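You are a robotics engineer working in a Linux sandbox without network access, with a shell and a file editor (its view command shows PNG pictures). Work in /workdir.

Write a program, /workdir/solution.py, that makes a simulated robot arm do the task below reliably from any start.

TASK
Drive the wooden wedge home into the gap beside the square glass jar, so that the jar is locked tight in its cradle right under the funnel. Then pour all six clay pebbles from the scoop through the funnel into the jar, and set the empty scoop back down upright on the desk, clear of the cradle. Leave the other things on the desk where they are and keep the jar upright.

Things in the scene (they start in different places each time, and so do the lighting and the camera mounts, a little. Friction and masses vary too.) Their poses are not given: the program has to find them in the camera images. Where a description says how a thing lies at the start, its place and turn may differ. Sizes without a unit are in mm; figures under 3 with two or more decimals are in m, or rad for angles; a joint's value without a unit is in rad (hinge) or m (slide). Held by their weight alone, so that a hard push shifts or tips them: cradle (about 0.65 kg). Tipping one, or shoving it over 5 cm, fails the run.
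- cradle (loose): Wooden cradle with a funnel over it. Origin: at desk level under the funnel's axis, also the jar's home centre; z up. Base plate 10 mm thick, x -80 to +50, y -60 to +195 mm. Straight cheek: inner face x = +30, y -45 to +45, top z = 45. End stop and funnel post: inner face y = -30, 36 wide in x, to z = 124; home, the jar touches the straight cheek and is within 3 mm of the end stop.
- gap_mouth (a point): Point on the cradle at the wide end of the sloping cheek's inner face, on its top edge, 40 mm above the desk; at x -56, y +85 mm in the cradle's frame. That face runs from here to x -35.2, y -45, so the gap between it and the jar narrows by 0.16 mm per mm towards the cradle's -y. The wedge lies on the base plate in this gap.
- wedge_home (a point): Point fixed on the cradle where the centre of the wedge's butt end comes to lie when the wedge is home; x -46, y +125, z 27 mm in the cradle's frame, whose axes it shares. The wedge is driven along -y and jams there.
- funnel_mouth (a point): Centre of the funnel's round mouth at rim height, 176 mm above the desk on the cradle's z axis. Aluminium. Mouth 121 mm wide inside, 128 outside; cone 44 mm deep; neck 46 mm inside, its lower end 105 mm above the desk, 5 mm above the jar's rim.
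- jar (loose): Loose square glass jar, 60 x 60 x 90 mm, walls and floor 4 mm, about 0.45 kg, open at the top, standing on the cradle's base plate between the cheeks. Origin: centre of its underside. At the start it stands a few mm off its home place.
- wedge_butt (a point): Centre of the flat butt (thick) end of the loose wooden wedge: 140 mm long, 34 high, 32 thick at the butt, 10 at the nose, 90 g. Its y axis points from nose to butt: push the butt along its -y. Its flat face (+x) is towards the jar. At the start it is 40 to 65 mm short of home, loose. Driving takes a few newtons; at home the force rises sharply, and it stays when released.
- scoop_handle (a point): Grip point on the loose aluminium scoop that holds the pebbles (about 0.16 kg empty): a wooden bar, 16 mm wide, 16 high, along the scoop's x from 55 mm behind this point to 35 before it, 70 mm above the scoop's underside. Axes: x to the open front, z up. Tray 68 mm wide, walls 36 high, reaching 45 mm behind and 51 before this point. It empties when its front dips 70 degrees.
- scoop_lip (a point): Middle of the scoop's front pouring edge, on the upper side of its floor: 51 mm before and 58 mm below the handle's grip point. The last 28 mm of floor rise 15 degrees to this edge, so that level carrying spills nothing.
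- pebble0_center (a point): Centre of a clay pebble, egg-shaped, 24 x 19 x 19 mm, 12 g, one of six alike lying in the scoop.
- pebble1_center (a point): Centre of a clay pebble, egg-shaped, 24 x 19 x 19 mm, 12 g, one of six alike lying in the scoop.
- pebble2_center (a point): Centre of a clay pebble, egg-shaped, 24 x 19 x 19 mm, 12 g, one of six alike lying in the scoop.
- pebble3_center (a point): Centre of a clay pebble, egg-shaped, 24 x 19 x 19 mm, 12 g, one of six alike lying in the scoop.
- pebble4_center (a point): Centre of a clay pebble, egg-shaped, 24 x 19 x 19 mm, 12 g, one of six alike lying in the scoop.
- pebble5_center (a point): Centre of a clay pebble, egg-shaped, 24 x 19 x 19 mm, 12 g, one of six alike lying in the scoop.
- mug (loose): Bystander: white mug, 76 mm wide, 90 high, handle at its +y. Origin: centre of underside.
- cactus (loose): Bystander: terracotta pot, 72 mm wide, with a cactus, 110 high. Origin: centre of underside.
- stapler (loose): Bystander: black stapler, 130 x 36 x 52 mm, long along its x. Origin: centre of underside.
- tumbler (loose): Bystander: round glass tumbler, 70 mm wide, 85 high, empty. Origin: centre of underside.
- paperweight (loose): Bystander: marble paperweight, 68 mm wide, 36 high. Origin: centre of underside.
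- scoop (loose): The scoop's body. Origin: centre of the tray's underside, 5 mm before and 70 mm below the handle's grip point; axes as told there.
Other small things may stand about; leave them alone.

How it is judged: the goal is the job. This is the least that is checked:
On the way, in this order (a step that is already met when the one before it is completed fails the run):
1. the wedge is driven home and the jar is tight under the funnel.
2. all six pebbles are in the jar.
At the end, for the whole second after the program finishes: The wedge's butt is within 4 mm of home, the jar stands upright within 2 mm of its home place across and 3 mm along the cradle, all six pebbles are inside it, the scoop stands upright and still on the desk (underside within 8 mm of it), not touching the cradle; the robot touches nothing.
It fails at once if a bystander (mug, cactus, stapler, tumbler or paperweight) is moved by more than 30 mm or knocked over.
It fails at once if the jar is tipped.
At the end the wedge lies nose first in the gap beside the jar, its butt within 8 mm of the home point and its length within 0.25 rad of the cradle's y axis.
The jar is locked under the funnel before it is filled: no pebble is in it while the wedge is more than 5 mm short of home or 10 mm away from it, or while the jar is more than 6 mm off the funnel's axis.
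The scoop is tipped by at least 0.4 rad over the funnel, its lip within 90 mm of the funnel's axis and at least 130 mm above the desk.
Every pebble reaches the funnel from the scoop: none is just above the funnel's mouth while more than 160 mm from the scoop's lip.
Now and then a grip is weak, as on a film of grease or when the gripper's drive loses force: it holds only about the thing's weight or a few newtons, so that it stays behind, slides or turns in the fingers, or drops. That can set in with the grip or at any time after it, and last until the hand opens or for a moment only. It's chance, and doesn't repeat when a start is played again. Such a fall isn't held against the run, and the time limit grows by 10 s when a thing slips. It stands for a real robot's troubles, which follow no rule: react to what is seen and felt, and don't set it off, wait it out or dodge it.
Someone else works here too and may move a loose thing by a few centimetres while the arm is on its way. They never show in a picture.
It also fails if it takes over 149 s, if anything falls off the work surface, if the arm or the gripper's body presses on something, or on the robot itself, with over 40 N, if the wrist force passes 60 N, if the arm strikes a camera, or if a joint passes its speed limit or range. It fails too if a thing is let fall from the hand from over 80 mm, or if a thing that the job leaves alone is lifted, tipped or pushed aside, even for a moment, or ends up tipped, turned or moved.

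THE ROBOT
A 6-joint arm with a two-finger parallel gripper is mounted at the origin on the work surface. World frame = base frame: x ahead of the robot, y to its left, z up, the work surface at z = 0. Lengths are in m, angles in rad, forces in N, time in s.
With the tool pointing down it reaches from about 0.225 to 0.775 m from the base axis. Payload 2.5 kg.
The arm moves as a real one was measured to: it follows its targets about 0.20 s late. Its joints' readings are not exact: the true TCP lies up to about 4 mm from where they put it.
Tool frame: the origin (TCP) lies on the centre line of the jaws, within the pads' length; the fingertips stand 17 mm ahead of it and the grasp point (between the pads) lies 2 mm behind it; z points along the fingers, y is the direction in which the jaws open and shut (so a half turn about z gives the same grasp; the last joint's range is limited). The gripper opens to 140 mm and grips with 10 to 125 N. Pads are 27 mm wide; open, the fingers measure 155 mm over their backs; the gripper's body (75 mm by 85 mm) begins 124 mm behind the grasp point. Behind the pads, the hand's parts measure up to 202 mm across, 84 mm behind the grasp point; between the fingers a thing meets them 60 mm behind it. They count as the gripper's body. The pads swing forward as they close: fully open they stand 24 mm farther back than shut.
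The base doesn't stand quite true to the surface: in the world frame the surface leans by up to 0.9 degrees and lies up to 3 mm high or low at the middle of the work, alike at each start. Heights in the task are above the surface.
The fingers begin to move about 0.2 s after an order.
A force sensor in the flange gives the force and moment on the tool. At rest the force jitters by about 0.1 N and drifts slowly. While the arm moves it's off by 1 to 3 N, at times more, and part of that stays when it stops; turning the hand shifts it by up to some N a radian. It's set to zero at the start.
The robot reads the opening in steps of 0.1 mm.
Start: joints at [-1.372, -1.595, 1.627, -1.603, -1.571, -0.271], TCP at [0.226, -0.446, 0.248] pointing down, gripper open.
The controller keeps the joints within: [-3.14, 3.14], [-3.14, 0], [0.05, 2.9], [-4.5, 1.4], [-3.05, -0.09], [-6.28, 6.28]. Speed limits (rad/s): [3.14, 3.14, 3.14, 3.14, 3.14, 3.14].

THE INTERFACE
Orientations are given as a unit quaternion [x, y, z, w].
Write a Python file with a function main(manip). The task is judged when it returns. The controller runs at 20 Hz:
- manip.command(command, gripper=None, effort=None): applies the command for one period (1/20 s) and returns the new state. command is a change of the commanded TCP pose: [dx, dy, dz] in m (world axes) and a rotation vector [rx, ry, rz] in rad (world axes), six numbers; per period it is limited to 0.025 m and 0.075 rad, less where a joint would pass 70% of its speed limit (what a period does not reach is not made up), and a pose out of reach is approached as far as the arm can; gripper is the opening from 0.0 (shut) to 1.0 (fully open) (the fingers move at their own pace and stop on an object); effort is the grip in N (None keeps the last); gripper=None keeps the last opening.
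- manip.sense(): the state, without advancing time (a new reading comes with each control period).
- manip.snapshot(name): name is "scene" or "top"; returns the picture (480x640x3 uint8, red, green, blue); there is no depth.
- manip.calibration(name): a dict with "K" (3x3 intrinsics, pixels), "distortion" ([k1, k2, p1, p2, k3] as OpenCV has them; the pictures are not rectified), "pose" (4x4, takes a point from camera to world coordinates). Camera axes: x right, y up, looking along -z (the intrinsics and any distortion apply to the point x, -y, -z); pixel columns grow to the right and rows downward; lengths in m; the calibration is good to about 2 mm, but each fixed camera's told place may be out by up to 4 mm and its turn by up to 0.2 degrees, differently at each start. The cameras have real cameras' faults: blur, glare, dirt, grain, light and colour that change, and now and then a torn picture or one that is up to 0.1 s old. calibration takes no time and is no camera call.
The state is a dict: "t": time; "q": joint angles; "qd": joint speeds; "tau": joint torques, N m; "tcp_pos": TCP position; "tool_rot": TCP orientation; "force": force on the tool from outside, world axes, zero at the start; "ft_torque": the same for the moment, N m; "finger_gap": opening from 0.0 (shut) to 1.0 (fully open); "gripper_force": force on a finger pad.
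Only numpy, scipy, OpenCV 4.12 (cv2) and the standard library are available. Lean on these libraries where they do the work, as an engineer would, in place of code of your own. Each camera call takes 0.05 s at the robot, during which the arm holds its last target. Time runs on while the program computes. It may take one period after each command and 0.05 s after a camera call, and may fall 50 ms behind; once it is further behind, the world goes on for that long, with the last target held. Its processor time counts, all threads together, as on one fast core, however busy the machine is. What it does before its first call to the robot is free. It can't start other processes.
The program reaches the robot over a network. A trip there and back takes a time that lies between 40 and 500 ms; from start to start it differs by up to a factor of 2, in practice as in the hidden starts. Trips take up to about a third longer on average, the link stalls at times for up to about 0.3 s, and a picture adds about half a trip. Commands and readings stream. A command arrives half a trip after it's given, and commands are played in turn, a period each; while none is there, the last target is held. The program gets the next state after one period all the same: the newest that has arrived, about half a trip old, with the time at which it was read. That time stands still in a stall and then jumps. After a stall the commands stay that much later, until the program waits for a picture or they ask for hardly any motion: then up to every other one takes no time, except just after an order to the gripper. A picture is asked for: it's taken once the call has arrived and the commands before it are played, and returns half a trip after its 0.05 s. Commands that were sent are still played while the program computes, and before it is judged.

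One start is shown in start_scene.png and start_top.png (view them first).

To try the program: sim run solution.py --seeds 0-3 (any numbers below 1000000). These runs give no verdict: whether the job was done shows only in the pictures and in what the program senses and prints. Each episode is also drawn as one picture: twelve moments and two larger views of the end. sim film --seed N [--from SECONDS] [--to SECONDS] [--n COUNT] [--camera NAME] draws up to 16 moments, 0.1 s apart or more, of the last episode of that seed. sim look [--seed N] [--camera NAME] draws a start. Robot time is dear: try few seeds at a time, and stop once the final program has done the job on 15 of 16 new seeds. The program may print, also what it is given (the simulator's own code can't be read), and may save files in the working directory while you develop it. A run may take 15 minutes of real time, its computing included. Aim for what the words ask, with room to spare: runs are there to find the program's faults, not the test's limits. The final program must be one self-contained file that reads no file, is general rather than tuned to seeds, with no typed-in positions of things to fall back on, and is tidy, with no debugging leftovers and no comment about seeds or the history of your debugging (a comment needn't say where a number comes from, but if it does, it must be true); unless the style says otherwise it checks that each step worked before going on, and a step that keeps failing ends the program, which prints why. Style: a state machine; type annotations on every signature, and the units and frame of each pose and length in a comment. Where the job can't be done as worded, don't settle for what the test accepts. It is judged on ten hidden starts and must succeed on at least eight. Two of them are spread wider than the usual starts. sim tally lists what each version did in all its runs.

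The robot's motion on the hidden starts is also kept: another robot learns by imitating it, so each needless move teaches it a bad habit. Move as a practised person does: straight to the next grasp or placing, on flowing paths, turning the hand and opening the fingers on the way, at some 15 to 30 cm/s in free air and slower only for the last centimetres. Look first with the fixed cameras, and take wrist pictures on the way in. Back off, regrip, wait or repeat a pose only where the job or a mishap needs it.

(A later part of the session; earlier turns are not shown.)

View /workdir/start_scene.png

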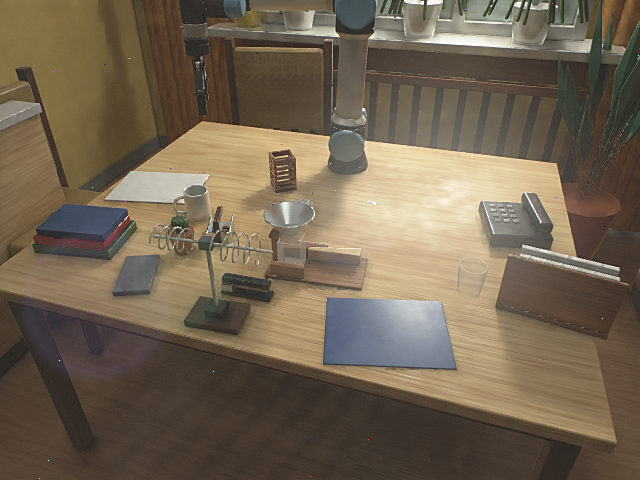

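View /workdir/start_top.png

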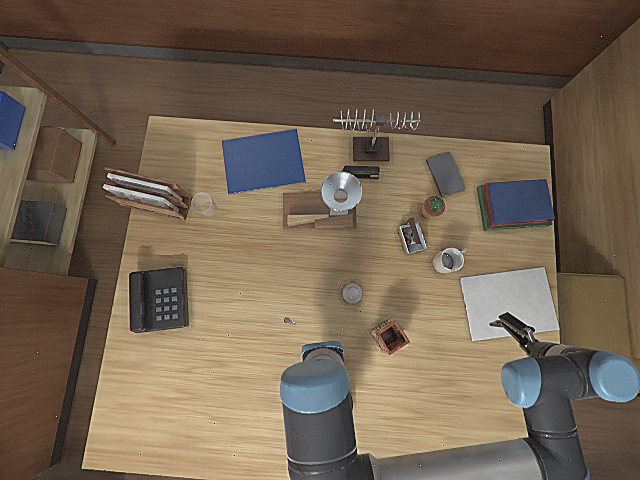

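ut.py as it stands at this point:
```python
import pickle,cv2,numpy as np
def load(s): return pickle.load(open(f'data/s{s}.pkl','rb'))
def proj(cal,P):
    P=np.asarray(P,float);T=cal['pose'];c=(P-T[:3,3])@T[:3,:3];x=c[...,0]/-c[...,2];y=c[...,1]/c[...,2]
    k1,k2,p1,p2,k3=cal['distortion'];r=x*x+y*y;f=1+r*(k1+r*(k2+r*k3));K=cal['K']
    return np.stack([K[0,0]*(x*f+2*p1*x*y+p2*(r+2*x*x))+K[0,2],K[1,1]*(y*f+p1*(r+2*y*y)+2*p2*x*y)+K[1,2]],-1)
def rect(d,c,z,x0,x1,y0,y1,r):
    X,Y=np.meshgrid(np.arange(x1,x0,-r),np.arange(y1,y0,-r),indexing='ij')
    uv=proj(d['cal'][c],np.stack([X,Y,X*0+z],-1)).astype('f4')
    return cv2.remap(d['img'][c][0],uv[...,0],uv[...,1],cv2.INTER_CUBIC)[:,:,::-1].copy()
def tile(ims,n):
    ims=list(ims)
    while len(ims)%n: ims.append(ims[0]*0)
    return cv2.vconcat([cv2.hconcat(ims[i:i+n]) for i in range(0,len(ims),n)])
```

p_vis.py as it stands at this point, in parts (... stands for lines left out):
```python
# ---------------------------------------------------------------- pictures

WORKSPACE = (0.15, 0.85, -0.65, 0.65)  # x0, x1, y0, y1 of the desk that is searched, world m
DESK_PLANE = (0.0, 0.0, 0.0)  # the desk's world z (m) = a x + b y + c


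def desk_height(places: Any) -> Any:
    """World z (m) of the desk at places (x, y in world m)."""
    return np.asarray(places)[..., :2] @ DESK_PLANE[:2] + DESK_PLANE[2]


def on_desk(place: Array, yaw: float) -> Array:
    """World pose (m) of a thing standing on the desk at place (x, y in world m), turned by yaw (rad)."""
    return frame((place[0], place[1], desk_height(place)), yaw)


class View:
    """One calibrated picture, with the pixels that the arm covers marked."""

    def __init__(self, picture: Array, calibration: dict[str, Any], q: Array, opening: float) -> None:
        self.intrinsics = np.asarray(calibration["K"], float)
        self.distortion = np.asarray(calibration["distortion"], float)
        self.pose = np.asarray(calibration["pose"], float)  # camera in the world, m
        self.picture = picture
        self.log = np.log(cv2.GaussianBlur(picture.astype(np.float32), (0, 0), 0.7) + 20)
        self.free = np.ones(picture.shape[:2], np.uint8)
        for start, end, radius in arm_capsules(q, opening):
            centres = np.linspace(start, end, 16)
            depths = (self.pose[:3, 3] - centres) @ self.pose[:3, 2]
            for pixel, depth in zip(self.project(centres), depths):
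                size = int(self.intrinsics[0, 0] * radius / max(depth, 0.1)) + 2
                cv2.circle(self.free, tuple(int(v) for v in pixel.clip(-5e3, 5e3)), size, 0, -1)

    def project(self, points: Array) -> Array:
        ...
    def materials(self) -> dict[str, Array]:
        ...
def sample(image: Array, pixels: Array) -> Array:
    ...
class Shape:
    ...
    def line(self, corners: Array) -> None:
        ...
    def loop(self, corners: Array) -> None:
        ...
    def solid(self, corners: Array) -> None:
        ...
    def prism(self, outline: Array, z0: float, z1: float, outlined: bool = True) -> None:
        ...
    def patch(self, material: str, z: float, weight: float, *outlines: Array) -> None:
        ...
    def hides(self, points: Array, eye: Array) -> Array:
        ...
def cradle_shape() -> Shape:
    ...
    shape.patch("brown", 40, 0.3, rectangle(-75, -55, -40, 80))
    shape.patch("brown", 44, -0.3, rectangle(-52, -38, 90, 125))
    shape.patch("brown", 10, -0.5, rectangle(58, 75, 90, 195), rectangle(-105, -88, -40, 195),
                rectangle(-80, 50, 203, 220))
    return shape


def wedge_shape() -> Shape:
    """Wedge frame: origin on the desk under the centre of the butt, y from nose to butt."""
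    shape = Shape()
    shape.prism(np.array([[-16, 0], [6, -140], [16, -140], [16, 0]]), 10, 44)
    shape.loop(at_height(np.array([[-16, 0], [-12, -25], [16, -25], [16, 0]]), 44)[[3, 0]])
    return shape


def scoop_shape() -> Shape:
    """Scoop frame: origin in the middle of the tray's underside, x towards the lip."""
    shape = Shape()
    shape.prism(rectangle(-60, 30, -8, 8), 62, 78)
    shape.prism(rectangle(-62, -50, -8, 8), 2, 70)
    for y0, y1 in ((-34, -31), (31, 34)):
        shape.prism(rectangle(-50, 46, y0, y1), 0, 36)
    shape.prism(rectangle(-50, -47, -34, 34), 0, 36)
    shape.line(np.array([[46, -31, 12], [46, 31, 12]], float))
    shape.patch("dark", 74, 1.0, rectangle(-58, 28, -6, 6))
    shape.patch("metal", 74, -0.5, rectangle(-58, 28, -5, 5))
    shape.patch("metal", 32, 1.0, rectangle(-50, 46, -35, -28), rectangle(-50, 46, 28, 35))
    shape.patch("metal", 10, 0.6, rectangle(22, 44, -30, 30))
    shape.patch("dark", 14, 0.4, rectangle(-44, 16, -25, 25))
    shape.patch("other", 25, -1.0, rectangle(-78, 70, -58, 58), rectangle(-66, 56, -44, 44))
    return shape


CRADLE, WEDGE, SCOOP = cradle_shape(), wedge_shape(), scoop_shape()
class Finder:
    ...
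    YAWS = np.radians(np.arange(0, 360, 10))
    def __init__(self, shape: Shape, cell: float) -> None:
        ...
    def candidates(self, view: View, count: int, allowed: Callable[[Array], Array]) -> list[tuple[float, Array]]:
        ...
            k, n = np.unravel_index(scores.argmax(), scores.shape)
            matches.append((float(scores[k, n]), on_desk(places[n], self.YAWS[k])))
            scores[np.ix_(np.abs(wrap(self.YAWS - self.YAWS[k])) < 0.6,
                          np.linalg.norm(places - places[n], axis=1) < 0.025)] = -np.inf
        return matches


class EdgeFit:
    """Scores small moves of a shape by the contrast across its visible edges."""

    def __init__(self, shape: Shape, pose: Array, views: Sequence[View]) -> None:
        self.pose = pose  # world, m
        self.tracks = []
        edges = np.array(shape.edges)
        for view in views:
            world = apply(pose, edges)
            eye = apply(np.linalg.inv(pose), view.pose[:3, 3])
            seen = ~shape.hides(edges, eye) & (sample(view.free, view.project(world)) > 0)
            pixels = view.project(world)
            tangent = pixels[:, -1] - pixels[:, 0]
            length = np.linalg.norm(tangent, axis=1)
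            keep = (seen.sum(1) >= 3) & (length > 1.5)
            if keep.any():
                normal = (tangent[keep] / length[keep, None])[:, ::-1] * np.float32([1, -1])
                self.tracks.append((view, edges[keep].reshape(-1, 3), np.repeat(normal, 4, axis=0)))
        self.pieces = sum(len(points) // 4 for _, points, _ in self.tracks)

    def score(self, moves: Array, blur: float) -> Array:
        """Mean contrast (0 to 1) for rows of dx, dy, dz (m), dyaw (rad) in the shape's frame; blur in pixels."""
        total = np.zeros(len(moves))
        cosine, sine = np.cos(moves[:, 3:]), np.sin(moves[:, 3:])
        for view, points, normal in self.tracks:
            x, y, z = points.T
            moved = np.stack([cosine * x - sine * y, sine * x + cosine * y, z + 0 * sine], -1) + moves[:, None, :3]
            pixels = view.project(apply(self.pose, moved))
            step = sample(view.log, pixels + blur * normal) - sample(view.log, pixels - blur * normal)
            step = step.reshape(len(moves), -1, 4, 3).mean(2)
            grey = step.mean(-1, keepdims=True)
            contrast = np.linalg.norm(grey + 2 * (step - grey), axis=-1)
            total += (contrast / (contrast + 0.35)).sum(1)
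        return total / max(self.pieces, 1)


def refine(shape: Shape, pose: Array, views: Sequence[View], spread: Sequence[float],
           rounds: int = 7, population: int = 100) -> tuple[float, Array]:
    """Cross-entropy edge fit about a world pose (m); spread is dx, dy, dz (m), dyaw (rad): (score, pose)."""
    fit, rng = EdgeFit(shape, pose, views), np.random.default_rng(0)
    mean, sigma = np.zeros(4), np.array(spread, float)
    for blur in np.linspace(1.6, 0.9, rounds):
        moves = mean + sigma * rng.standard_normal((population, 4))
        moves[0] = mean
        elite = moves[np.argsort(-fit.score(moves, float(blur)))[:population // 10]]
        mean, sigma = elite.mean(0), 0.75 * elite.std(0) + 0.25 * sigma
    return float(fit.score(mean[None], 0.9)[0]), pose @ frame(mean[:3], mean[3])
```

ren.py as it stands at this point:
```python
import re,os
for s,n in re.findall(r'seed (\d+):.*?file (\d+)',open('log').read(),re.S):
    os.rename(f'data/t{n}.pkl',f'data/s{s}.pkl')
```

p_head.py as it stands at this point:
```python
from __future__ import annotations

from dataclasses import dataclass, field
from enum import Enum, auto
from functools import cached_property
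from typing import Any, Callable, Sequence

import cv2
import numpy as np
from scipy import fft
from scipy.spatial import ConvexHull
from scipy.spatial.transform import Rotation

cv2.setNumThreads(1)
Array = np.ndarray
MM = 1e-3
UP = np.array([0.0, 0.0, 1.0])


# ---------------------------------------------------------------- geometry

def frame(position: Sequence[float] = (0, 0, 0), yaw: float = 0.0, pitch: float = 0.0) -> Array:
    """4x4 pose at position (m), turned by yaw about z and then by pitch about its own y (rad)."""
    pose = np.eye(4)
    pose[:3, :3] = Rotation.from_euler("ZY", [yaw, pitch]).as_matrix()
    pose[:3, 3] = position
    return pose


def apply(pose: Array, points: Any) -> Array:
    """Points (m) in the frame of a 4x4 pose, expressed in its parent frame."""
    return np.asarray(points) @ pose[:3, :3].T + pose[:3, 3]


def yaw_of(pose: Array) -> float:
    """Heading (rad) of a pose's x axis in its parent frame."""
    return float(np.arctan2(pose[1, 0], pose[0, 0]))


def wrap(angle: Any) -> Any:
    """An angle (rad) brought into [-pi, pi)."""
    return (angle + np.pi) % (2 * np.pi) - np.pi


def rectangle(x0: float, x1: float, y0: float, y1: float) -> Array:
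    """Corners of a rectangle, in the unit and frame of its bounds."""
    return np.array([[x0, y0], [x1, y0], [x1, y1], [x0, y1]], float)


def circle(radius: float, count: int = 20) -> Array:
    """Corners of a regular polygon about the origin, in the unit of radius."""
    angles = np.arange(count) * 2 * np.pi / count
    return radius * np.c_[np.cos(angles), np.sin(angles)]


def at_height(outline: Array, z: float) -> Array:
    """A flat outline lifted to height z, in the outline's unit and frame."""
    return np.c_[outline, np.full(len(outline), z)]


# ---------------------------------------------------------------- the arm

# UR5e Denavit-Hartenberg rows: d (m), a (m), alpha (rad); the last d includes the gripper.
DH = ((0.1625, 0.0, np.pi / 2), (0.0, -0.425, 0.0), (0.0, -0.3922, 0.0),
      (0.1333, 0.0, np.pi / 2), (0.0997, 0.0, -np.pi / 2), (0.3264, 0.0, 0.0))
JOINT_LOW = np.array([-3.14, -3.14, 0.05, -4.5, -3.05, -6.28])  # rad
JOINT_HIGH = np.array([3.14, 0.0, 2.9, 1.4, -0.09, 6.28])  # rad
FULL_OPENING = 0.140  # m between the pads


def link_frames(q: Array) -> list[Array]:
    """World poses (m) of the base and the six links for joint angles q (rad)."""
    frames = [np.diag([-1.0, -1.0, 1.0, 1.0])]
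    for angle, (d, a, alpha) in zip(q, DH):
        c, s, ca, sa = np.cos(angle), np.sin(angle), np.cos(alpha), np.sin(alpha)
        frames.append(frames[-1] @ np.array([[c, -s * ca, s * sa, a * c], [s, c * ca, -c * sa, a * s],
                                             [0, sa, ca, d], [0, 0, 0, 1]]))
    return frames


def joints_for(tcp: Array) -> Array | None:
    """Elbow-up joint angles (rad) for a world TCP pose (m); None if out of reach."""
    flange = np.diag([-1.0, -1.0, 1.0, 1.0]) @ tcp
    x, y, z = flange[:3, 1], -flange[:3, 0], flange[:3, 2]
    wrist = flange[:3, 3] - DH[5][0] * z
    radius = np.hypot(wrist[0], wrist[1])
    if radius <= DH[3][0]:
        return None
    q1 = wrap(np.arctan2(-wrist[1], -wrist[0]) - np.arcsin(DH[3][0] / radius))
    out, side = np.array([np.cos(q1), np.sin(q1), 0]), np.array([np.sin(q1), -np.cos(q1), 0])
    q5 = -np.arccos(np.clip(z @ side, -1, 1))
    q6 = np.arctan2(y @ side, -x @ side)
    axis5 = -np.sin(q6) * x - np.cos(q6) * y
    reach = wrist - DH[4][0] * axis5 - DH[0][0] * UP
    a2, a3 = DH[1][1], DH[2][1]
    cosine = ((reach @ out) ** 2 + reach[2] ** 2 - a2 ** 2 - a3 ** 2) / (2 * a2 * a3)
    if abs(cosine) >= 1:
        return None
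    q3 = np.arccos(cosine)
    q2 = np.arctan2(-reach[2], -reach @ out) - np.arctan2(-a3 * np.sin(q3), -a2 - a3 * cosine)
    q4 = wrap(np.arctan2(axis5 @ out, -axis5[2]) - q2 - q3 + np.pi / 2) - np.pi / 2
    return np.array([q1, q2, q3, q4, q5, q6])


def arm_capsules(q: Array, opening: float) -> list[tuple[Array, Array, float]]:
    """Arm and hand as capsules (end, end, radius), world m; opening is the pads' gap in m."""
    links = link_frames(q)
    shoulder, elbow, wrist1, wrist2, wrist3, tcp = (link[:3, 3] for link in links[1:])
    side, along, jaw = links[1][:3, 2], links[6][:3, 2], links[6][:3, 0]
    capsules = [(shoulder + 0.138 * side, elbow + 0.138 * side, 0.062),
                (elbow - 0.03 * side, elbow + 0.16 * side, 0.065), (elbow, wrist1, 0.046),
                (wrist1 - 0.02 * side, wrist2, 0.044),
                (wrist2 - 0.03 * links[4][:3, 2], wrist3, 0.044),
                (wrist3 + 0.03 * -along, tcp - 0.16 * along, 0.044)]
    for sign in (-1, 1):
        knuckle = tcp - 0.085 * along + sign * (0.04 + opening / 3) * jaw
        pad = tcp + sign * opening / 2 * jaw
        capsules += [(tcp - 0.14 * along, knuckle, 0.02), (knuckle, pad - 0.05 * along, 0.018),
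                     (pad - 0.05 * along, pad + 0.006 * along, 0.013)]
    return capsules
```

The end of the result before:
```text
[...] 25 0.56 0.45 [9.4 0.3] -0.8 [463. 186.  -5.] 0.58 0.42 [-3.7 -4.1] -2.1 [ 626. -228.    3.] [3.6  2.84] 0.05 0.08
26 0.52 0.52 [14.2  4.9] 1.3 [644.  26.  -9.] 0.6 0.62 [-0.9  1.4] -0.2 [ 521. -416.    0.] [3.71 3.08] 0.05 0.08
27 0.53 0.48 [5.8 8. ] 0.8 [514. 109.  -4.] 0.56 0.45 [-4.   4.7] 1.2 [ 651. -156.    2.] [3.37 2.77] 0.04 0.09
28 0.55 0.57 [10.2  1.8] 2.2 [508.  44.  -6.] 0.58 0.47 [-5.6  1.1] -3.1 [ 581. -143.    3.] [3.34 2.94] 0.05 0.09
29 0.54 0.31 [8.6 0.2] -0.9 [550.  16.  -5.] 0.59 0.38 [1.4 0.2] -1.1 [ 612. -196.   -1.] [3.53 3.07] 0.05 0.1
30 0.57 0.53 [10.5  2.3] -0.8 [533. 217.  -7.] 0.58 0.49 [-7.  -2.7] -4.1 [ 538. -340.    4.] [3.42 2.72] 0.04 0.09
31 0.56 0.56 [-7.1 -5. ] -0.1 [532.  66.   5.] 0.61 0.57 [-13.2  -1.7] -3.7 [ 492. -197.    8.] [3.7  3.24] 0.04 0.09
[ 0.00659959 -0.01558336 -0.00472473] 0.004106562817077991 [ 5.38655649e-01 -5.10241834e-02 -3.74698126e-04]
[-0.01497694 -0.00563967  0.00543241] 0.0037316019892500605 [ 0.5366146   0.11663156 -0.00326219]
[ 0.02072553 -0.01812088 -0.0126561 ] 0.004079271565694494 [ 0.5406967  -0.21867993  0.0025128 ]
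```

```bash
cd /workdir; python3 - <<'E'
s=open('p_vis.py').read()
s=s.replace("DESK_PLANE = (0.0, 0.0, 0.0)  # the desk's world z (m) = a x + b y + c","DESK_PLANE = (0.0, -0.015, -0.001)  # world z (m) = a x + b y + c, triangulated with the two cameras")
a=s.index('def wedge_shape');b=s.index('def scoop_shape')
s=s[:a]+'''def wedge_shape() -> Shape:
    """Wedge frame: origin on the desk under the centre of the butt, y from nose to butt."""
    shape = Shape()
    outline = np.array([[-4.7, -72], [-16, 0], [16, 0], [16, -72]])
    shape.prism(outline, 10, 44, outlined=False)
    shape.line(at_height(outline, 44))
    shape.line(at_height(outline[1:], 10))
    for corner in outline[1:3]:
        shape.line(np.array([[*corner, 10], [*corner, 44]]))
    shape.line(at_height(outline[1:3], 44))
    return shape


'''+s[b:]
a=s.index('class EdgeFit')
s=s[:a]+'''class EdgeFit:
    """Scores moves of a shape from a world pose (m) by the contrast across its visible edges."""

    def __init__(self, shape: Shape, pose: Array, views: Sequence[View]) -> None:
        self.pose = pose
        self.tracks = []
        edges = np.array(shape.edges)
        for view in views:
            pixels = view.project(apply(pose, edges))
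            eye = apply(np.linalg.inv(pose), view.pose[:3, 3])
            seen = ~shape.hides(edges, eye) & (sample(view.free, pixels) > 0)
            tangent = pixels[:, -1] - pixels[:, 0]
            length = np.linalg.norm(tangent, axis=1)
            keep = (seen.sum(1) >= 3) & (length > 1.5)
            if keep.any():
                normal = (tangent[keep] / length[keep, None])[:, ::-1] * np.float32([1, -1])
                self.tracks.append((view, edges[keep].transpose(1, 0, 2).reshape(-1, 3), np.tile(normal, (4, 1))))
        self.pieces = sum(len(points) // 4 for _, points, _ in self.tracks)

    def score(self, moves: Array, blur: float = 0.9) -> Array:
        """Mean contrast (0 to 1) per move: dx, dy, dz (m), yaw, pitch (rad) in the shape's frame; blur in pixels."""
        total = np.zeros(len(moves))
        turns = self.pose[:3, :3] @ Rotation.from_euler("ZY", moves[:, 3:]).as_matrix()
        shifts = apply(self.pose, moves[:, :3])
        for view, points, normal in self.tracks:
            pixels = view.project(points @ turns.transpose(0, 2, 1) + shifts[:, None])
            step = sample(view.log, pixels + blur * normal) - sample(view.log, pixels - blur * normal)
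            step = step.reshape(len(moves), 4, -1, 3).mean(1) @ COLOUR_GAIN
            contrast = np.sqrt(np.einsum("ijk,ijk->ij", step, step))
            total += (contrast / (contrast + 0.35)).sum(1)
        return total / max(self.pieces, 1)

    def moved(self, move: Array) -> Array:
        """The world pose (m) after a move."""
        return self.pose @ frame(move[:3], move[3], move[4])


def refine(shape: Shape, pose: Array, views: Sequence[View], spread: Sequence[float],
           population: int = 80) -> tuple[float, Array]:
    """Cross-entropy edge fit about a world pose (m), spread as a move of EdgeFit: (score, world pose)."""
    fit, rng = EdgeFit(shape, pose, views), np.random.default_rng(0)
    mean, sigma = np.zeros(5), np.array(spread, float)
    if fit.pieces < 10:
        return 0.0, pose
    for blur in np.linspace(1.6, 0.9, 6):
        moves = mean + sigma * rng.standard_normal((population, 5))
        moves[0] = mean
        elite = moves[np.argsort(-fit.score(moves, float(blur)))[:8]]
        mean, sigma = elite.mean(0), 0.75 * elite.std(0) + 0.25 * sigma
    return float(fit.score(mean[None])[0]), fit.moved(mean)


def sweep(shape: Shape, pose: Array, views: Sequence[View], axes: Sequence[Any], count: int) -> list[Array]:
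    """The best world poses (m) on a grid of moves about a pose, one axis for each part of a move."""
    fit = EdgeFit(shape, pose, views)
    moves = np.stack(np.meshgrid(*axes), -1).reshape(-1, 5)
    scores = np.concatenate([fit.score(batch, 1.6) for batch in np.array_split(moves, len(moves) // 100 + 1)])
    poses = []
    for _ in range(count):
        best = moves[scores.argmax()]
        poses.append(fit.moved(best))
        scores[np.linalg.norm((moves - best) * (1, 1, 1, 0.06, 0.06), axis=1) < 0.012] = -1
    return poses


def best_of(fits: Sequence[tuple[float, Array]]) -> tuple[float, Array]:
    """The (score, pose) with the highest score."""
    return max(fits, key=lambda fit: fit[0])


def wedge_in(cradle: Array, views: Sequence[View]) -> tuple[float, Array]:
    """Score and pose of the wedge in the cradle's frame (m), given the cradle's world pose."""
    middle = cradle @ frame((-0.050, 0.155, 0))
    axes = (np.linspace(-0.009, 0.006, 6), np.arange(-0.036, 0.046, 0.003), 0, (-0.04, 0, 0.04), 0)
    score, pose = best_of([refine(WEDGE, start, views, (0.002, 0.002, 0, 0.02, 0), 50)
                           for start in sweep(WEDGE, middle, views, axes, 2)])
    return score, np.linalg.inv(cradle) @ pose


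'''
s=s.replace('''

def desk_height''','''COLOUR_GAIN = (2 * np.eye(3) - 1 / 3).astype(np.float32)  # weighs a change of hue twice a change of shade


def desk_height''',1)
open('p_vis.py','w').write(s)
E
cat > p_eyes.py <<'E'
class Failure(Exception):
    """A step that cannot be done; the message says why."""


class Eyes:
    """Takes pictures and finds the cradle and the scoop in them."""

    CAMERAS = ("top", "scene")
    SHIFT = (0.003, 0.003, 0, 0.04, 0)  # spread of a fit for a thing on the desk: m, m, m, rad, rad
    GOOD_FIT = 0.27

    def __init__(self, manip: Any) -> None:
        self.manip = manip
        self.finders = {"cradle": Finder(CRADLE, 0.006), "scoop": Finder(SCOOP, 0.004)}
        self.offsets = {name: np.zeros(3) for name in self.CAMERAS}  # corrections of the cameras' places, world m
        self.first: list[View] = []
        self.last_seen: dict[str, tuple[Array, Sequence[View]]] = {}

    def look(self, cameras: Sequence[str] = CAMERAS) -> list[View]:
        """New pictures from the named cameras."""
        views = []
        for name in cameras:
            picture, state = self.manip.snapshot(name), self.manip.sense()
            views.append(View(name, picture, self.manip.calibration(name), state["q"], state["finger_gap"] * FULL_OPENING))
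            views[-1].pose[:3, 3] += self.offsets[name]
        return views

    def find(self, name: str, views: Sequence[View], allowed: Callable[[Array], Array], count: int) -> tuple[float, Array]:
        """Edge score and world pose (m) of the best match, by colour from above and by edges in all views."""
        finder = self.finders[name]
        fits = [(colour, *refine(finder.shape, pose, views, (0.004, 0.004, 0, 0.07, 0)))
                for colour, pose in finder.candidates(views[0], count, allowed)]
        return max(fits, key=lambda fit: fit[0] + 4 * fit[1])[1:]

    def survey(self) -> tuple[Array, Array, list[View]] | None:
        """World poses (m) of the cradle and the scoop, and the views, after making the cameras agree."""
        views = self.look()
        cradle_score, cradle = self.find("cradle", views[:1], lambda places: places[..., 0] > 0, 3)
        beside = refine(CRADLE, cradle, views[1:], (0.007, 0.005, 0, 0.01, 0), 200)[1]
        gap = (beside - cradle)[:3, 3]
        # The oblique camera judges the distance along its line of sight (world x) less well.
        shift = gap * (0.3, 0.5, 0)
        cradle[:3, 3] += shift
        for view, correction in zip(views, (shift, shift - gap)):
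            view.pose[:3, 3] += correction
            self.offsets[view.name] += correction
        cradle = refine(CRADLE, cradle, views, (0.001, 0.001, 0, 0.01, 0), 40)[1]
        scoop_score, scoop = self.find("scoop", views, lambda places: clearance(cradle, places) > 0.025, 4)
        if min(cradle_score, scoop_score) < self.GOOD_FIT:
            return None
        self.first = views
        self.last_seen = {"cradle": (cradle, views), "scoop": (scoop, views)}
        return cradle, scoop, views

    def track(self, name: str, expected: Array, views: Sequence[View]) -> Array | None:
        """World pose (m) of a thing last known at expected, searched for nearby if it fits there no longer."""
        shape, (old_pose, old_views) = self.finders[name].shape, self.last_seen[name]
        names = [view.name for view in views]
        usual = EdgeFit(shape, old_pose, [view for view in old_views if view.name in names]).score(np.zeros((1, 5)))[0]
        score, pose = refine(shape, expected, views, self.SHIFT)
        if score < 0.85 * usual:
            steps = np.arange(-0.06, 0.061, 0.006)
            starts = sweep(shape, expected, views, (steps, steps, 0, np.linspace(-0.3, 0.3, 7), 0), 4)
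            score, pose = best_of([(score, pose)] + [refine(shape, start, views, self.SHIFT) for start in starts])
        log('track', name, round(score, 2), round(usual, 2), ((pose - expected)[:3, 3] * 1e3).round(1), round(wrap(yaw_of(pose) - yaw_of(expected)), 3))
        return pose if score > 0.7 * usual else None


def clearance(cradle: Array, places: Array) -> Array:
    """Distance (m) of places (x, y in world m) from the base plate of a cradle at a world pose."""
    local = (places - cradle[:2, 3]) @ cradle[:2, :2]
    return np.linalg.norm(local - local.clip((-0.080, -0.060), (0.050, 0.195)), axis=-1)


E
cat > p_mot.py <<'E'
# ---------------------------------------------------------------- motion
# A "hand" pose is the TCP pose turned over, so that its z runs from the fingers to the wrist.

PERIOD = 0.05  # s
TURN_OVER = np.diag([1.0, -1.0, -1.0, 1.0])
FAST, CARRY, SLOW = 0.28, 0.22, 0.08  # m/s
TURN_RATE = 1.1  # rad/s


@dataclass
class Stop:
    """A point on a path, with the pace on the way to it."""
    hand: Array  # world pose, m
    speed: float = FAST  # m/s
    turn_rate: float = TURN_RATE  # rad/s


def raised(pose: Array, height: float) -> Array:
    """A world pose moved up by height (m)."""
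    return frame((0, 0, height)) @ pose


def trajectory(start: Array, stops: Sequence[Stop], blend: float) -> list[Array]:
    """World hand poses (m), one per period, along straight legs whose corners are rounded over blend (s)."""
    poses = np.array([start] + [stop.hand for stop in stops])
    angles = Rotation.from_matrix(poses[:, :3, :3]).as_euler("ZYX")[:, :2]
    knots = np.c_[poses[:, :3, 3], np.unwrap(angles, axis=0)]
    times = np.cumsum([0.0] + [max(np.linalg.norm(leg[:3]) / stop.speed, np.linalg.norm(leg[3:]) / stop.turn_rate, 1e-3)
                               for leg, stop in zip(np.diff(knots, axis=0), stops)])
    window = np.hanning(round(blend / PERIOD) + 2)[1:-1]
    ticks = np.arange(1 - len(window), np.ceil(times[-1] / PERIOD) + len(window)) * PERIOD
    rows = np.array([np.convolve(np.interp(ticks, times, knot), window / window.sum(), "valid") for knot in knots.T]).T
    return [frame(row[:3], row[3], row[4]) for row in rows[1:]]


class Arm:
    """Streams hand poses to the controller and keeps the newest reading."""

    def __init__(self, manip: Any) -> None:
        self.manip = manip
        self.state = manip.sense()
        self.target = self.hand  # commanded hand pose, world m

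    @property
    def hand(self) -> Array:
        """The hand's measured world pose, m."""
        tcp = frame(self.state["tcp_pos"])
        tcp[:3, :3] = Rotation.from_quat(self.state["tool_rot"]).as_matrix()
        return tcp @ TURN_OVER

    @property
    def opening(self) -> float:
        """The measured gap between the pads, m."""
        return float(self.state["finger_gap"]) * FULL_OPENING

    def step(self, hand: Array, opening: float | None = None, effort: float | None = None) -> None:
        """Command a world hand pose (m) for one period, and optionally the pads' gap (m) and grip (N)."""
        turn = Rotation.from_matrix(hand[:3, :3] @ self.target[:3, :3].T).as_rotvec()
        self.state = self.manip.command(np.r_[hand[:3, 3] - self.target[:3, 3], turn],
                                        None if opening is None else opening / FULL_OPENING, effort)
        self.target = hand

    def move(self, stops: Sequence[Stop], opening: float | None = None, blend: float = 0.5,
             abort: Callable[[], bool] | None = None) -> bool:
        """Follow a path, setting the pads' gap (m) on the way; False if abort cut it short."""
        for hand in trajectory(self.target, stops, blend):
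            self.step(hand, opening)
            opening = None
            if abort is not None and abort():
                return False
        return True

    def wait(self, done: Callable[[], bool], limit: float) -> bool:
        """Hold still until done, for at most limit (s)."""
        for _ in range(round(limit / PERIOD)):
            if done():
                return True
            self.step(self.target)
        return done()

    def arrived(self, tolerance: float = 0.002) -> bool:
        """Whether the readings have caught up with the target to within tolerance (m)."""
        return bool(np.linalg.norm((self.hand - self.target)[:3, 3]) < tolerance)


# ---------------------------------------------------------------- planning

FUNNEL_RIM = 0.176  # m above the desk
FUNNEL_RADIUS = 0.064  # m
TRAVEL_HEIGHT = 0.235  # of the empty hand's TCP, m above the desk
HANDLE = np.array([0.005, 0.0, 0.070])  # grip point, scoop frame, m
LIP = np.array([0.056, 0.0, 0.012])  # pouring edge, scoop frame, m
GRIP_DEPTH = 0.006  # m that the TCP reaches past the handle's centre
APPROACH_OPENING = 0.056  # m between the pads on the way to the handle
# The pour: tilt (degrees), the lip's distance before the funnel's axis (m) and above its rim (m).
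POUR = ((0, 0.085, 0.045), (12, 0.026, 0.030), (25, 0.024, 0.018), (40, 0.022, 0.014),
        (55, 0.020, 0.014), (68, 0.018, 0.014), (80, 0.016, 0.014))


def past_funnel(far: Array, near: Array, cradle: Array, height: float, keep_off: float) -> Array:
    """Hand pose near, moved to height (m above the desk) where a path from far may start to sink to it.

    That is where the path has left the circle of radius keep_off (m) about the funnel. Poses are world m.
    """
    offset = (far - near)[:2, 3]
    length = max(float(np.linalg.norm(offset)), 1e-6)
    places = near[:2, 3] + np.linspace(0, min(0.12, length / 2), 25)[:, None] * offset / length
    blocked = np.linalg.norm(places - cradle[:2, 3], axis=1) < keep_off
    place = places[blocked.argmax() if blocked.any() else -1]
    pose = near.copy()
    pose[:3, 3] = *place, desk_height(place) + height
    return pose


def pour_poses(cradle: Array, heading: float) -> list[Array]:
    """World poses (m) of the scoop through a pour towards heading (rad)."""
    base = frame(cradle[:3, 3], heading)
    return [base @ frame((-before, 0, FUNNEL_RIM + above), 0, np.radians(tilt)) @ frame(-LIP)
            for tilt, before, above in POUR]


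def comfortable_joints(hand: Array, cradle: Array, opening: float) -> Array | None:
    """Joints (rad) for a world hand pose (m), if well within range, not leaning out, and clear of the funnel."""
    q = joints_for(hand @ TURN_OVER)
    if q is None or np.any(q[:5] < JOINT_LOW[:5] + 0.4) or np.any(q[:5] > JOINT_HIGH[:5] - 0.4):
        return None
    wrist = apply(hand, (0, 0, DH[5][0]))
    if np.linalg.norm(wrist[:2]) > max(np.linalg.norm(hand[:2, 3]) + 0.04, 0.70) or np.linalg.norm(wrist[:2]) < 0.30:
        return None
    for start, end, radius in arm_capsules(q, opening)[2:]:
        points = np.linspace(start, end, 5) - cradle[:3, 3]
        gaps = np.c_[np.hypot(points[:, 0], points[:, 1]) - FUNNEL_RADIUS, points[:, 2] - FUNNEL_RIM].clip(0)
        if np.linalg.norm(gaps, axis=1).min() < radius + 0.012:
            return None
    return q


def plan_scooping(scoop: Array, cradle: Array, hand: Array) -> tuple[Array, float]:
    """The grip (hand pose in the scoop's frame, m) and pour heading (rad) that take the least joint travel.

    The hand leans back at the grip, so that it is still well above level at the end of the pour.
    """
    start = joints_for(hand @ TURN_OVER)
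    options = []
    for lean in np.radians((30, 15, 0, -15)):
        grip = frame(HANDLE, 0, -lean) @ frame((0, 0, -GRIP_DEPTH))
        if abs(wrap(yaw_of(scoop) - yaw_of(hand))) > np.pi / 2:
            grip = grip @ frame(yaw=np.pi)
        picks = [comfortable_joints(raised(scoop @ grip, lift), cradle, APPROACH_OPENING) for lift in (0.08, 0.0)]
        if any(q is None for q in picks):
            continue
        for heading in np.radians(np.arange(0, 360, 15)):
            poses = [pose @ grip for pose in pour_poses(cradle, heading)[::3]]
            pours = list(takewhile(lambda q: q is not None, (comfortable_joints(pose, cradle, 0.016) for pose in poses)))
            if len(pours) < len(poses) or abs(wrap(heading - yaw_of(scoop))) > 2.8:
                continue
            steps = np.abs(wrap(np.diff([start, *picks, *pours], axis=0))) @ (2, 2, 1, 1, 1, 0.7)
            options.append((steps[:2].sum() + 2 * steps[2:].sum() - 3 * lean, grip, float(heading)))
    if not options:
        raise Failure("no grip on the scoop lets the arm reach the funnel")
    return min(options, key=lambda option: option[0])[1:]


E
cat > p_job.py <<'E'
def main(manip):
    eyes = Eyes(manip); arm = Arm(manip)
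    cradle, scoop, views = eyes.survey()
    sc, wedge = wedge_in(cradle, views)
    log('cradle', cradle[:3,3].round(3), round(yaw_of(cradle),2), 'scoop', scoop[:3,3].round(3), round(yaw_of(scoop),2), 'wedge', sc, (wedge[:3,3]*1e3).round(1), yaw_of(wedge))
    def pusher(x,y,z=0.042): return cradle @ frame((x,y+0.0135,z), -np.pi/2)
    hover = pusher(wedge[0,3], wedge[1,3]+0.016, 0.12)
    arm.move([Stop(past_funnel(arm.target, hover, cradle, TRAVEL_HEIGHT, .17)), Stop(hover)], 0.0)
    views = eyes.look(); cradle = eyes.track('cradle', cradle, views)
    sc, wedge = wedge_in(cradle, views); log('wedge', sc, (wedge[:3,3]*1e3).round(1), yaw_of(wedge))
    x,y = wedge[:2,3]
    arm.move([Stop(pusher(x,y+.016,.07),.2), Stop(pusher(x,y+.016),SLOW), Stop(pusher(-.048,.137),.05)], blend=.3)
    log('creep', pusher(-.046,.125)[:3,3]); f0=arm.state['force']
    arm.move([Stop(pusher(-.046,.115),.01)], blend=.1, abort=lambda: np.linalg.norm(arm.state['force']-f0)>12)
    log('retreat')
    grip, heading = plan_scooping(scoop, cradle, arm.target); log('plan', np.degrees(np.arccos(grip[2,2])), np.degrees(heading))
    hover = raised(scoop@grip, .085)
    arm.move([Stop(pusher(-.046,.14,.05),SLOW), Stop(pusher(-.046,.14,TRAVEL_HEIGHT)), Stop(past_funnel(arm.target, hover, cradle, TRAVEL_HEIGHT, .19)), Stop(hover)], APPROACH_OPENING)
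    views = eyes.look(); cradle = eyes.track('cradle', cradle, views); scoop = eyes.track('scoop', scoop, views)
    sc, wedge = wedge_in(cradle, views); log('wedge', sc, (wedge[:3,3]*1e3).round(1), yaw_of(wedge))
    g = scoop@grip
    arm.move([Stop(raised(g,.04),.2), Stop(g,SLOW)], blend=.3)
    arm.step(g,0.0,30.); arm.wait(lambda: arm.state['gripper_force']>20, 2.); log('grip', arm.opening)
    pp=[p@grip for p in pour_poses(cradle, heading)]
    via = past_funnel(pp[0], g, cradle, pp[0][2,3], .16)
    arm.move([Stop(raised(g,.02),SLOW), Stop(raised(g,.14),CARRY), Stop(via,CARRY), Stop(pp[0],CARRY)])
    views = eyes.look(); cradle = eyes.track('cradle', cradle, views); log('pour')
    pp=[p@grip for p in pour_poses(cradle, heading)]
    arm.move([Stop(pp[1],.12)]+[Stop(p,.1,.25) for p in pp[2:5]]+[Stop(p,.1,.5) for p in pp[5:]])
    eyes.look(); log('back')
    arm.move([Stop(p,CARRY,.8) for p in pp[-3::-2]]+[Stop(via), Stop(raised(g,.14)), Stop(raised(g,.02),.2), Stop(g,.04)])
    arm.wait(arm.arrived,1.); log('release')
    arm.step(g,APPROACH_OPENING); arm.wait(lambda: arm.opening>.03, 2.)
    arm.move([Stop(raised(g,.13))])
    views = eyes.look(); eyes.track('scoop', scoop, views)
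E
cat > p_dev.py <<'E'

import pickle as _pk
_L={'st':[],'img':[],'log':[]}; _M=[None]
def log(*a):
    t=_M[0].sense()['t']; _L['log'].append((len(_L['st']),t,a)); print('%.1f'%t,*a)
class _W:
    def __init__(s,m): s.m=m
    def sense(s): return s.m.sense()
    def calibration(s,n): return s.m.calibration(n)
    def command(s,c,gripper=None,effort=None):
        r=s.m.command(c,gripper,effort); _L['st'].append(dict(r,cmd=np.array(c),g=gripper)); return r
    def snapshot(s,n):
        im=s.m.snapshot(n); _L['img'].append((n,im,s.m.sense(),s.m.calibration(n),len(_L['st']))); return im
_main=main
def main(manip):
    _M[0]=manip
    try: _main(_W(manip))
    finally:
        n='%d'%int(manip.calibration('top')['pose'][0,3]*1e8); _pk.dump(_L,open(f'runs/t{n}.pkl','wb')); print('file',n)
E
sed -i 's/def __init__(self, picture: Array, calibration: dict\[str, Any\], q: Array, opening: float) -> None:/def __init__(self, name: str, picture: Array, calibration: dict[str, Any], q: Array, opening: float) -> None:\n        """q (rad) and opening (m between the pads) are the arm'"'"'s at the time of the picture."""\n        self.name = name/; s/self.pose = np.asarray(calibration/self.pose = np.array(calibration/' p_vis.py
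sed -i 's/^from typing/from itertools import takewhile\nfrom typing/' p_head.py
mkdir -p runs; cat > go.sh <<'E'
cat p_head.py p_vis.py p_eyes.py p_mot.py p_job.py p_dev.py > dev.py
sim run dev.py --seeds $1 > log 2>&1; cat log >> alllog; grep -v '^    file' log
python3 - <<'P'
import re,os
for b in re.split(r'(?m)^seed ',open('log').read())[1:]:
    m=re.search(r'file (\d+)',b)
    if m: os.rename(f'runs/t{m[1]}.pkl',f"runs/r{b.split(':')[0]}.pkl")
P
E
cat > lib.py <<'E'
import time,sys,pickle
exec(''.join(open(f).read() for f in('p_head.py','p_vis.py','p_eyes.py','p_mot.py')))
from ut import load,tile
def log(*a): print(*a)
def draw(v,items,centre,h,w,k):
    u0,v0=(v.project(np.array(centre))-[w,h]).astype(int)
    im=cv2.warpAffine((v.picture*(0.75+0.25*v.free[...,None])).astype('u1')[:,:,::-1],np.array([[k,0,-u0*k],[0,k,-v0*k]],float),(2*w*k,2*h*k),flags=cv2.INTER_CUBIC)
    for sh,p,col in items:
        f=EdgeFit(sh,p,[v])
        for _,pts,_ in f.tracks:
            for u in (v.project(apply(p,pts))-[u0,v0])*k: cv2.circle(im,tuple(u.round().astype(int).tolist()),1,col,-1)
    return im
class Fake:
    def __init__(s,d): s.d=d
    def sense(s): return s.d['state']
    def snapshot(s,n): return s.d['img'][n][0]
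    def calibration(s,n): return s.d['cal'][n]
E
cat > tv3.py <<'E'
from lib import *
A=[]
for s in range(32):
    e=Eyes(Fake(load(s)));t=time.process_time();c,sc,V=e.survey();t1=time.process_time();ws,w=wedge_in(c,V);t2=time.process_time()
    try: g,h=plan_scooping(sc,c,c@frame((-.046,.14,.04),-np.pi/2)); pl=(np.degrees(np.arccos(g[2,2])).round(),np.degrees(h).round())
    except Failure: pl=('FAIL',)
    print(s,(c[:2,3]*1e3).round(),(sc[:2,3]*1e3).round(),round(np.degrees(yaw_of(sc))),'w',round(ws,2),(w[:2,3]*1e3).round(1),round(yaw_of(w),2),*pl,np.diff([t,t1,t2,time.process_time()]).round(2))
    A+=[draw(v,[(WEDGE,c@w,(0,255,0))],apply(c@w,[0,-.02,.03]),24,28,4) for v in V]
cv2.imwrite('z.png',tile(A,8))
E
OMP_NUM_THREADS=1 python3 tv3.py
```

View /workdir/z.png

```text
0 [484. 154.] [ 566. -221.] -45 w 0.51 [-56.4 185.4] -0.04 0.0 285.0 [0.38 0.02 0.09]
1 [502.  71.] [ 538. -136.] 26 w 0.47 [-52.3 168.2] 0.01 15.0 90.0 [0.33 0.01 0.09]
2 [572.  -4.] [ 602. -306.] -143 w 0.54 [-56.3 178.7] -0.01 0.0 270.0 [0.33 0.01 0.04]
3 [515.  -4.] [ 527. -165.] 172 w 0.6 [-58.8 170.4] 0.02 15.0 90.0 [0.3  0.01 0.07]
4 [591. 115.] [ 540. -117.] 131 w 0.57 [-55.1 178.8] 0.01 30.0 105.0 [0.26 0.01 0.06]
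5 [556. 187.] [ 576. -209.] -137 w 0.5 [-57.3 186.4] -0.01 30.0 300.0 [0.25 0.01 0.07]
6 [621. 206.] [ 474. -355.] -12 w 0.45 [-56.4 176.4] -0.01 FAIL [0.27 0.01 0.06]
7 [489.  71.] [ 486. -215.] -129 w 0.55 [-59.8 174.4] 0.04 30.0 285.0 [0.28 0.01 0.09]
8 [596. 252.] [542. -80.] -138 w 0.5 [-57.5 177.1] 0.02 15.0 285.0 [0.3  0.01 0.07]
9 [618. 119.] [ 654. -184.] 143 w 0.5 [-51.5 177.9] -0.05 0.0 270.0 [0.3  0.01 0.04]
10 [557.  42.] [ 500. -258.] 149 w 0.51 [-56. 187.] 0.01 15.0 90.0 [0.29 0.01 0.07]
11 [534. 166.] [ 602. -161.] 4 w 0.56 [-56.5 180.8] -0.0 15.0 105.0 [0.29 0.01 0.06]
12 [481.  48.] [558. -97.] -158 w 0.36 [-56.5 182.9] 0.02 0.0 270.0 [0.29 0.01 0.08]
13 [544.  31.] [ 647. -242.] 51 w 0.45 [-55.9 185.1] -0.02 15.0 90.0 [0.31 0.01 0.08]
14 [479. 211.] [ 502. -135.] 124 w 0.55 [-55.8 177.7] 0.01 30.0 105.0 [0.28 0.01 0.09]
15 [559.  83.] [ 413. -267.] -98 w 0.26 [-56.9 202.4] -0.06 15.0 285.0 [0.3  0.01 0.09]
16 [609.  10.] [ 569. -143.] 6 w 0.36 [-55.5 183.4] -0.0 15.0 90.0 [0.29 0.01 0.05]
17 [591. -24.] [ 439. -235.] 61 w 0.52 [-52.8 169.8] -0.02 15.0 90.0 [0.31 0.01 0.08]
18 [505. 176.] [ 476. -270.] -147 w 0.17 [-64.9 198.5] -0.13 30.0 300.0 [0.28 0.01 0.08]
19 [495. 257.] [ 538. -395.] 68 w 0.55 [-59.5 181.9] 0.03 15.0 120.0 [0.31 0.01 0.07]
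20 [531. 230.] [ 616. -269.] 102 w 0.51 [-51.4 178. ] -0.03 0.0 165.0 [0.3  0.01 0.04]
21 [512. 107.] [ 530. -216.] -124 w 0.2 [-39.3 119.5] -0.02 30.0 285.0 [0.3  0.02 0.09]
22 [480. 211.] [ 509. -282.] -133 w 0.53 [-52.9 179.5] -0.01 30.0 300.0 [0.3  0.01 0.09]
23 [536. 185.] [455. -95.] -90 w 0.53 [-54.5 177.4] -0.04 30.0 300.0 [0.31 0.01 0.08]
24 [470. 167.] [ 407. -270.] -169 w 0.45 [-56.4 181.6] 0.04 30.0 105.0 [0.31 0.01 0.1 ]
25 [463. 187.] [ 624. -228.] -172 w 0.42 [-55.4 172.4] 0.02 0.0 285.0 [0.31 0.01 0.05]
26 [645.  28.] [ 522. -411.] 120 w 0.5 [-47.9 173.2] -0.05 0.0 135.0 [0.31 0.01 0.04]
27 [514. 110.] [ 651. -156.] 68 w 0.51 [-52.9 183.2] -0.0 30.0 90.0 [0.29 0.01 0.08]
28 [509.  45.] [ 585. -142.] -112 w 0.53 [-53.8 180.7] -0.02 30.0 285.0 [0.32 0.02 0.09]
29 [551.  17.] [ 613. -193.] 7 w 0.35 [-53.3 172.2] -0.02 15.0 90.0 [0.33 0.02 0.07]
30 [534. 217.] [ 539. -340.] 155 w 0.44 [-56.1 179.4] 0.0 0.0 285.0 [0.31 0.01 0.05]
31 [530.  65.] [ 487. -201.] -43 w 0.59 [-57.6 174.1] 0.03 15.0 90.0 [0.31 0.01 0.09]
```

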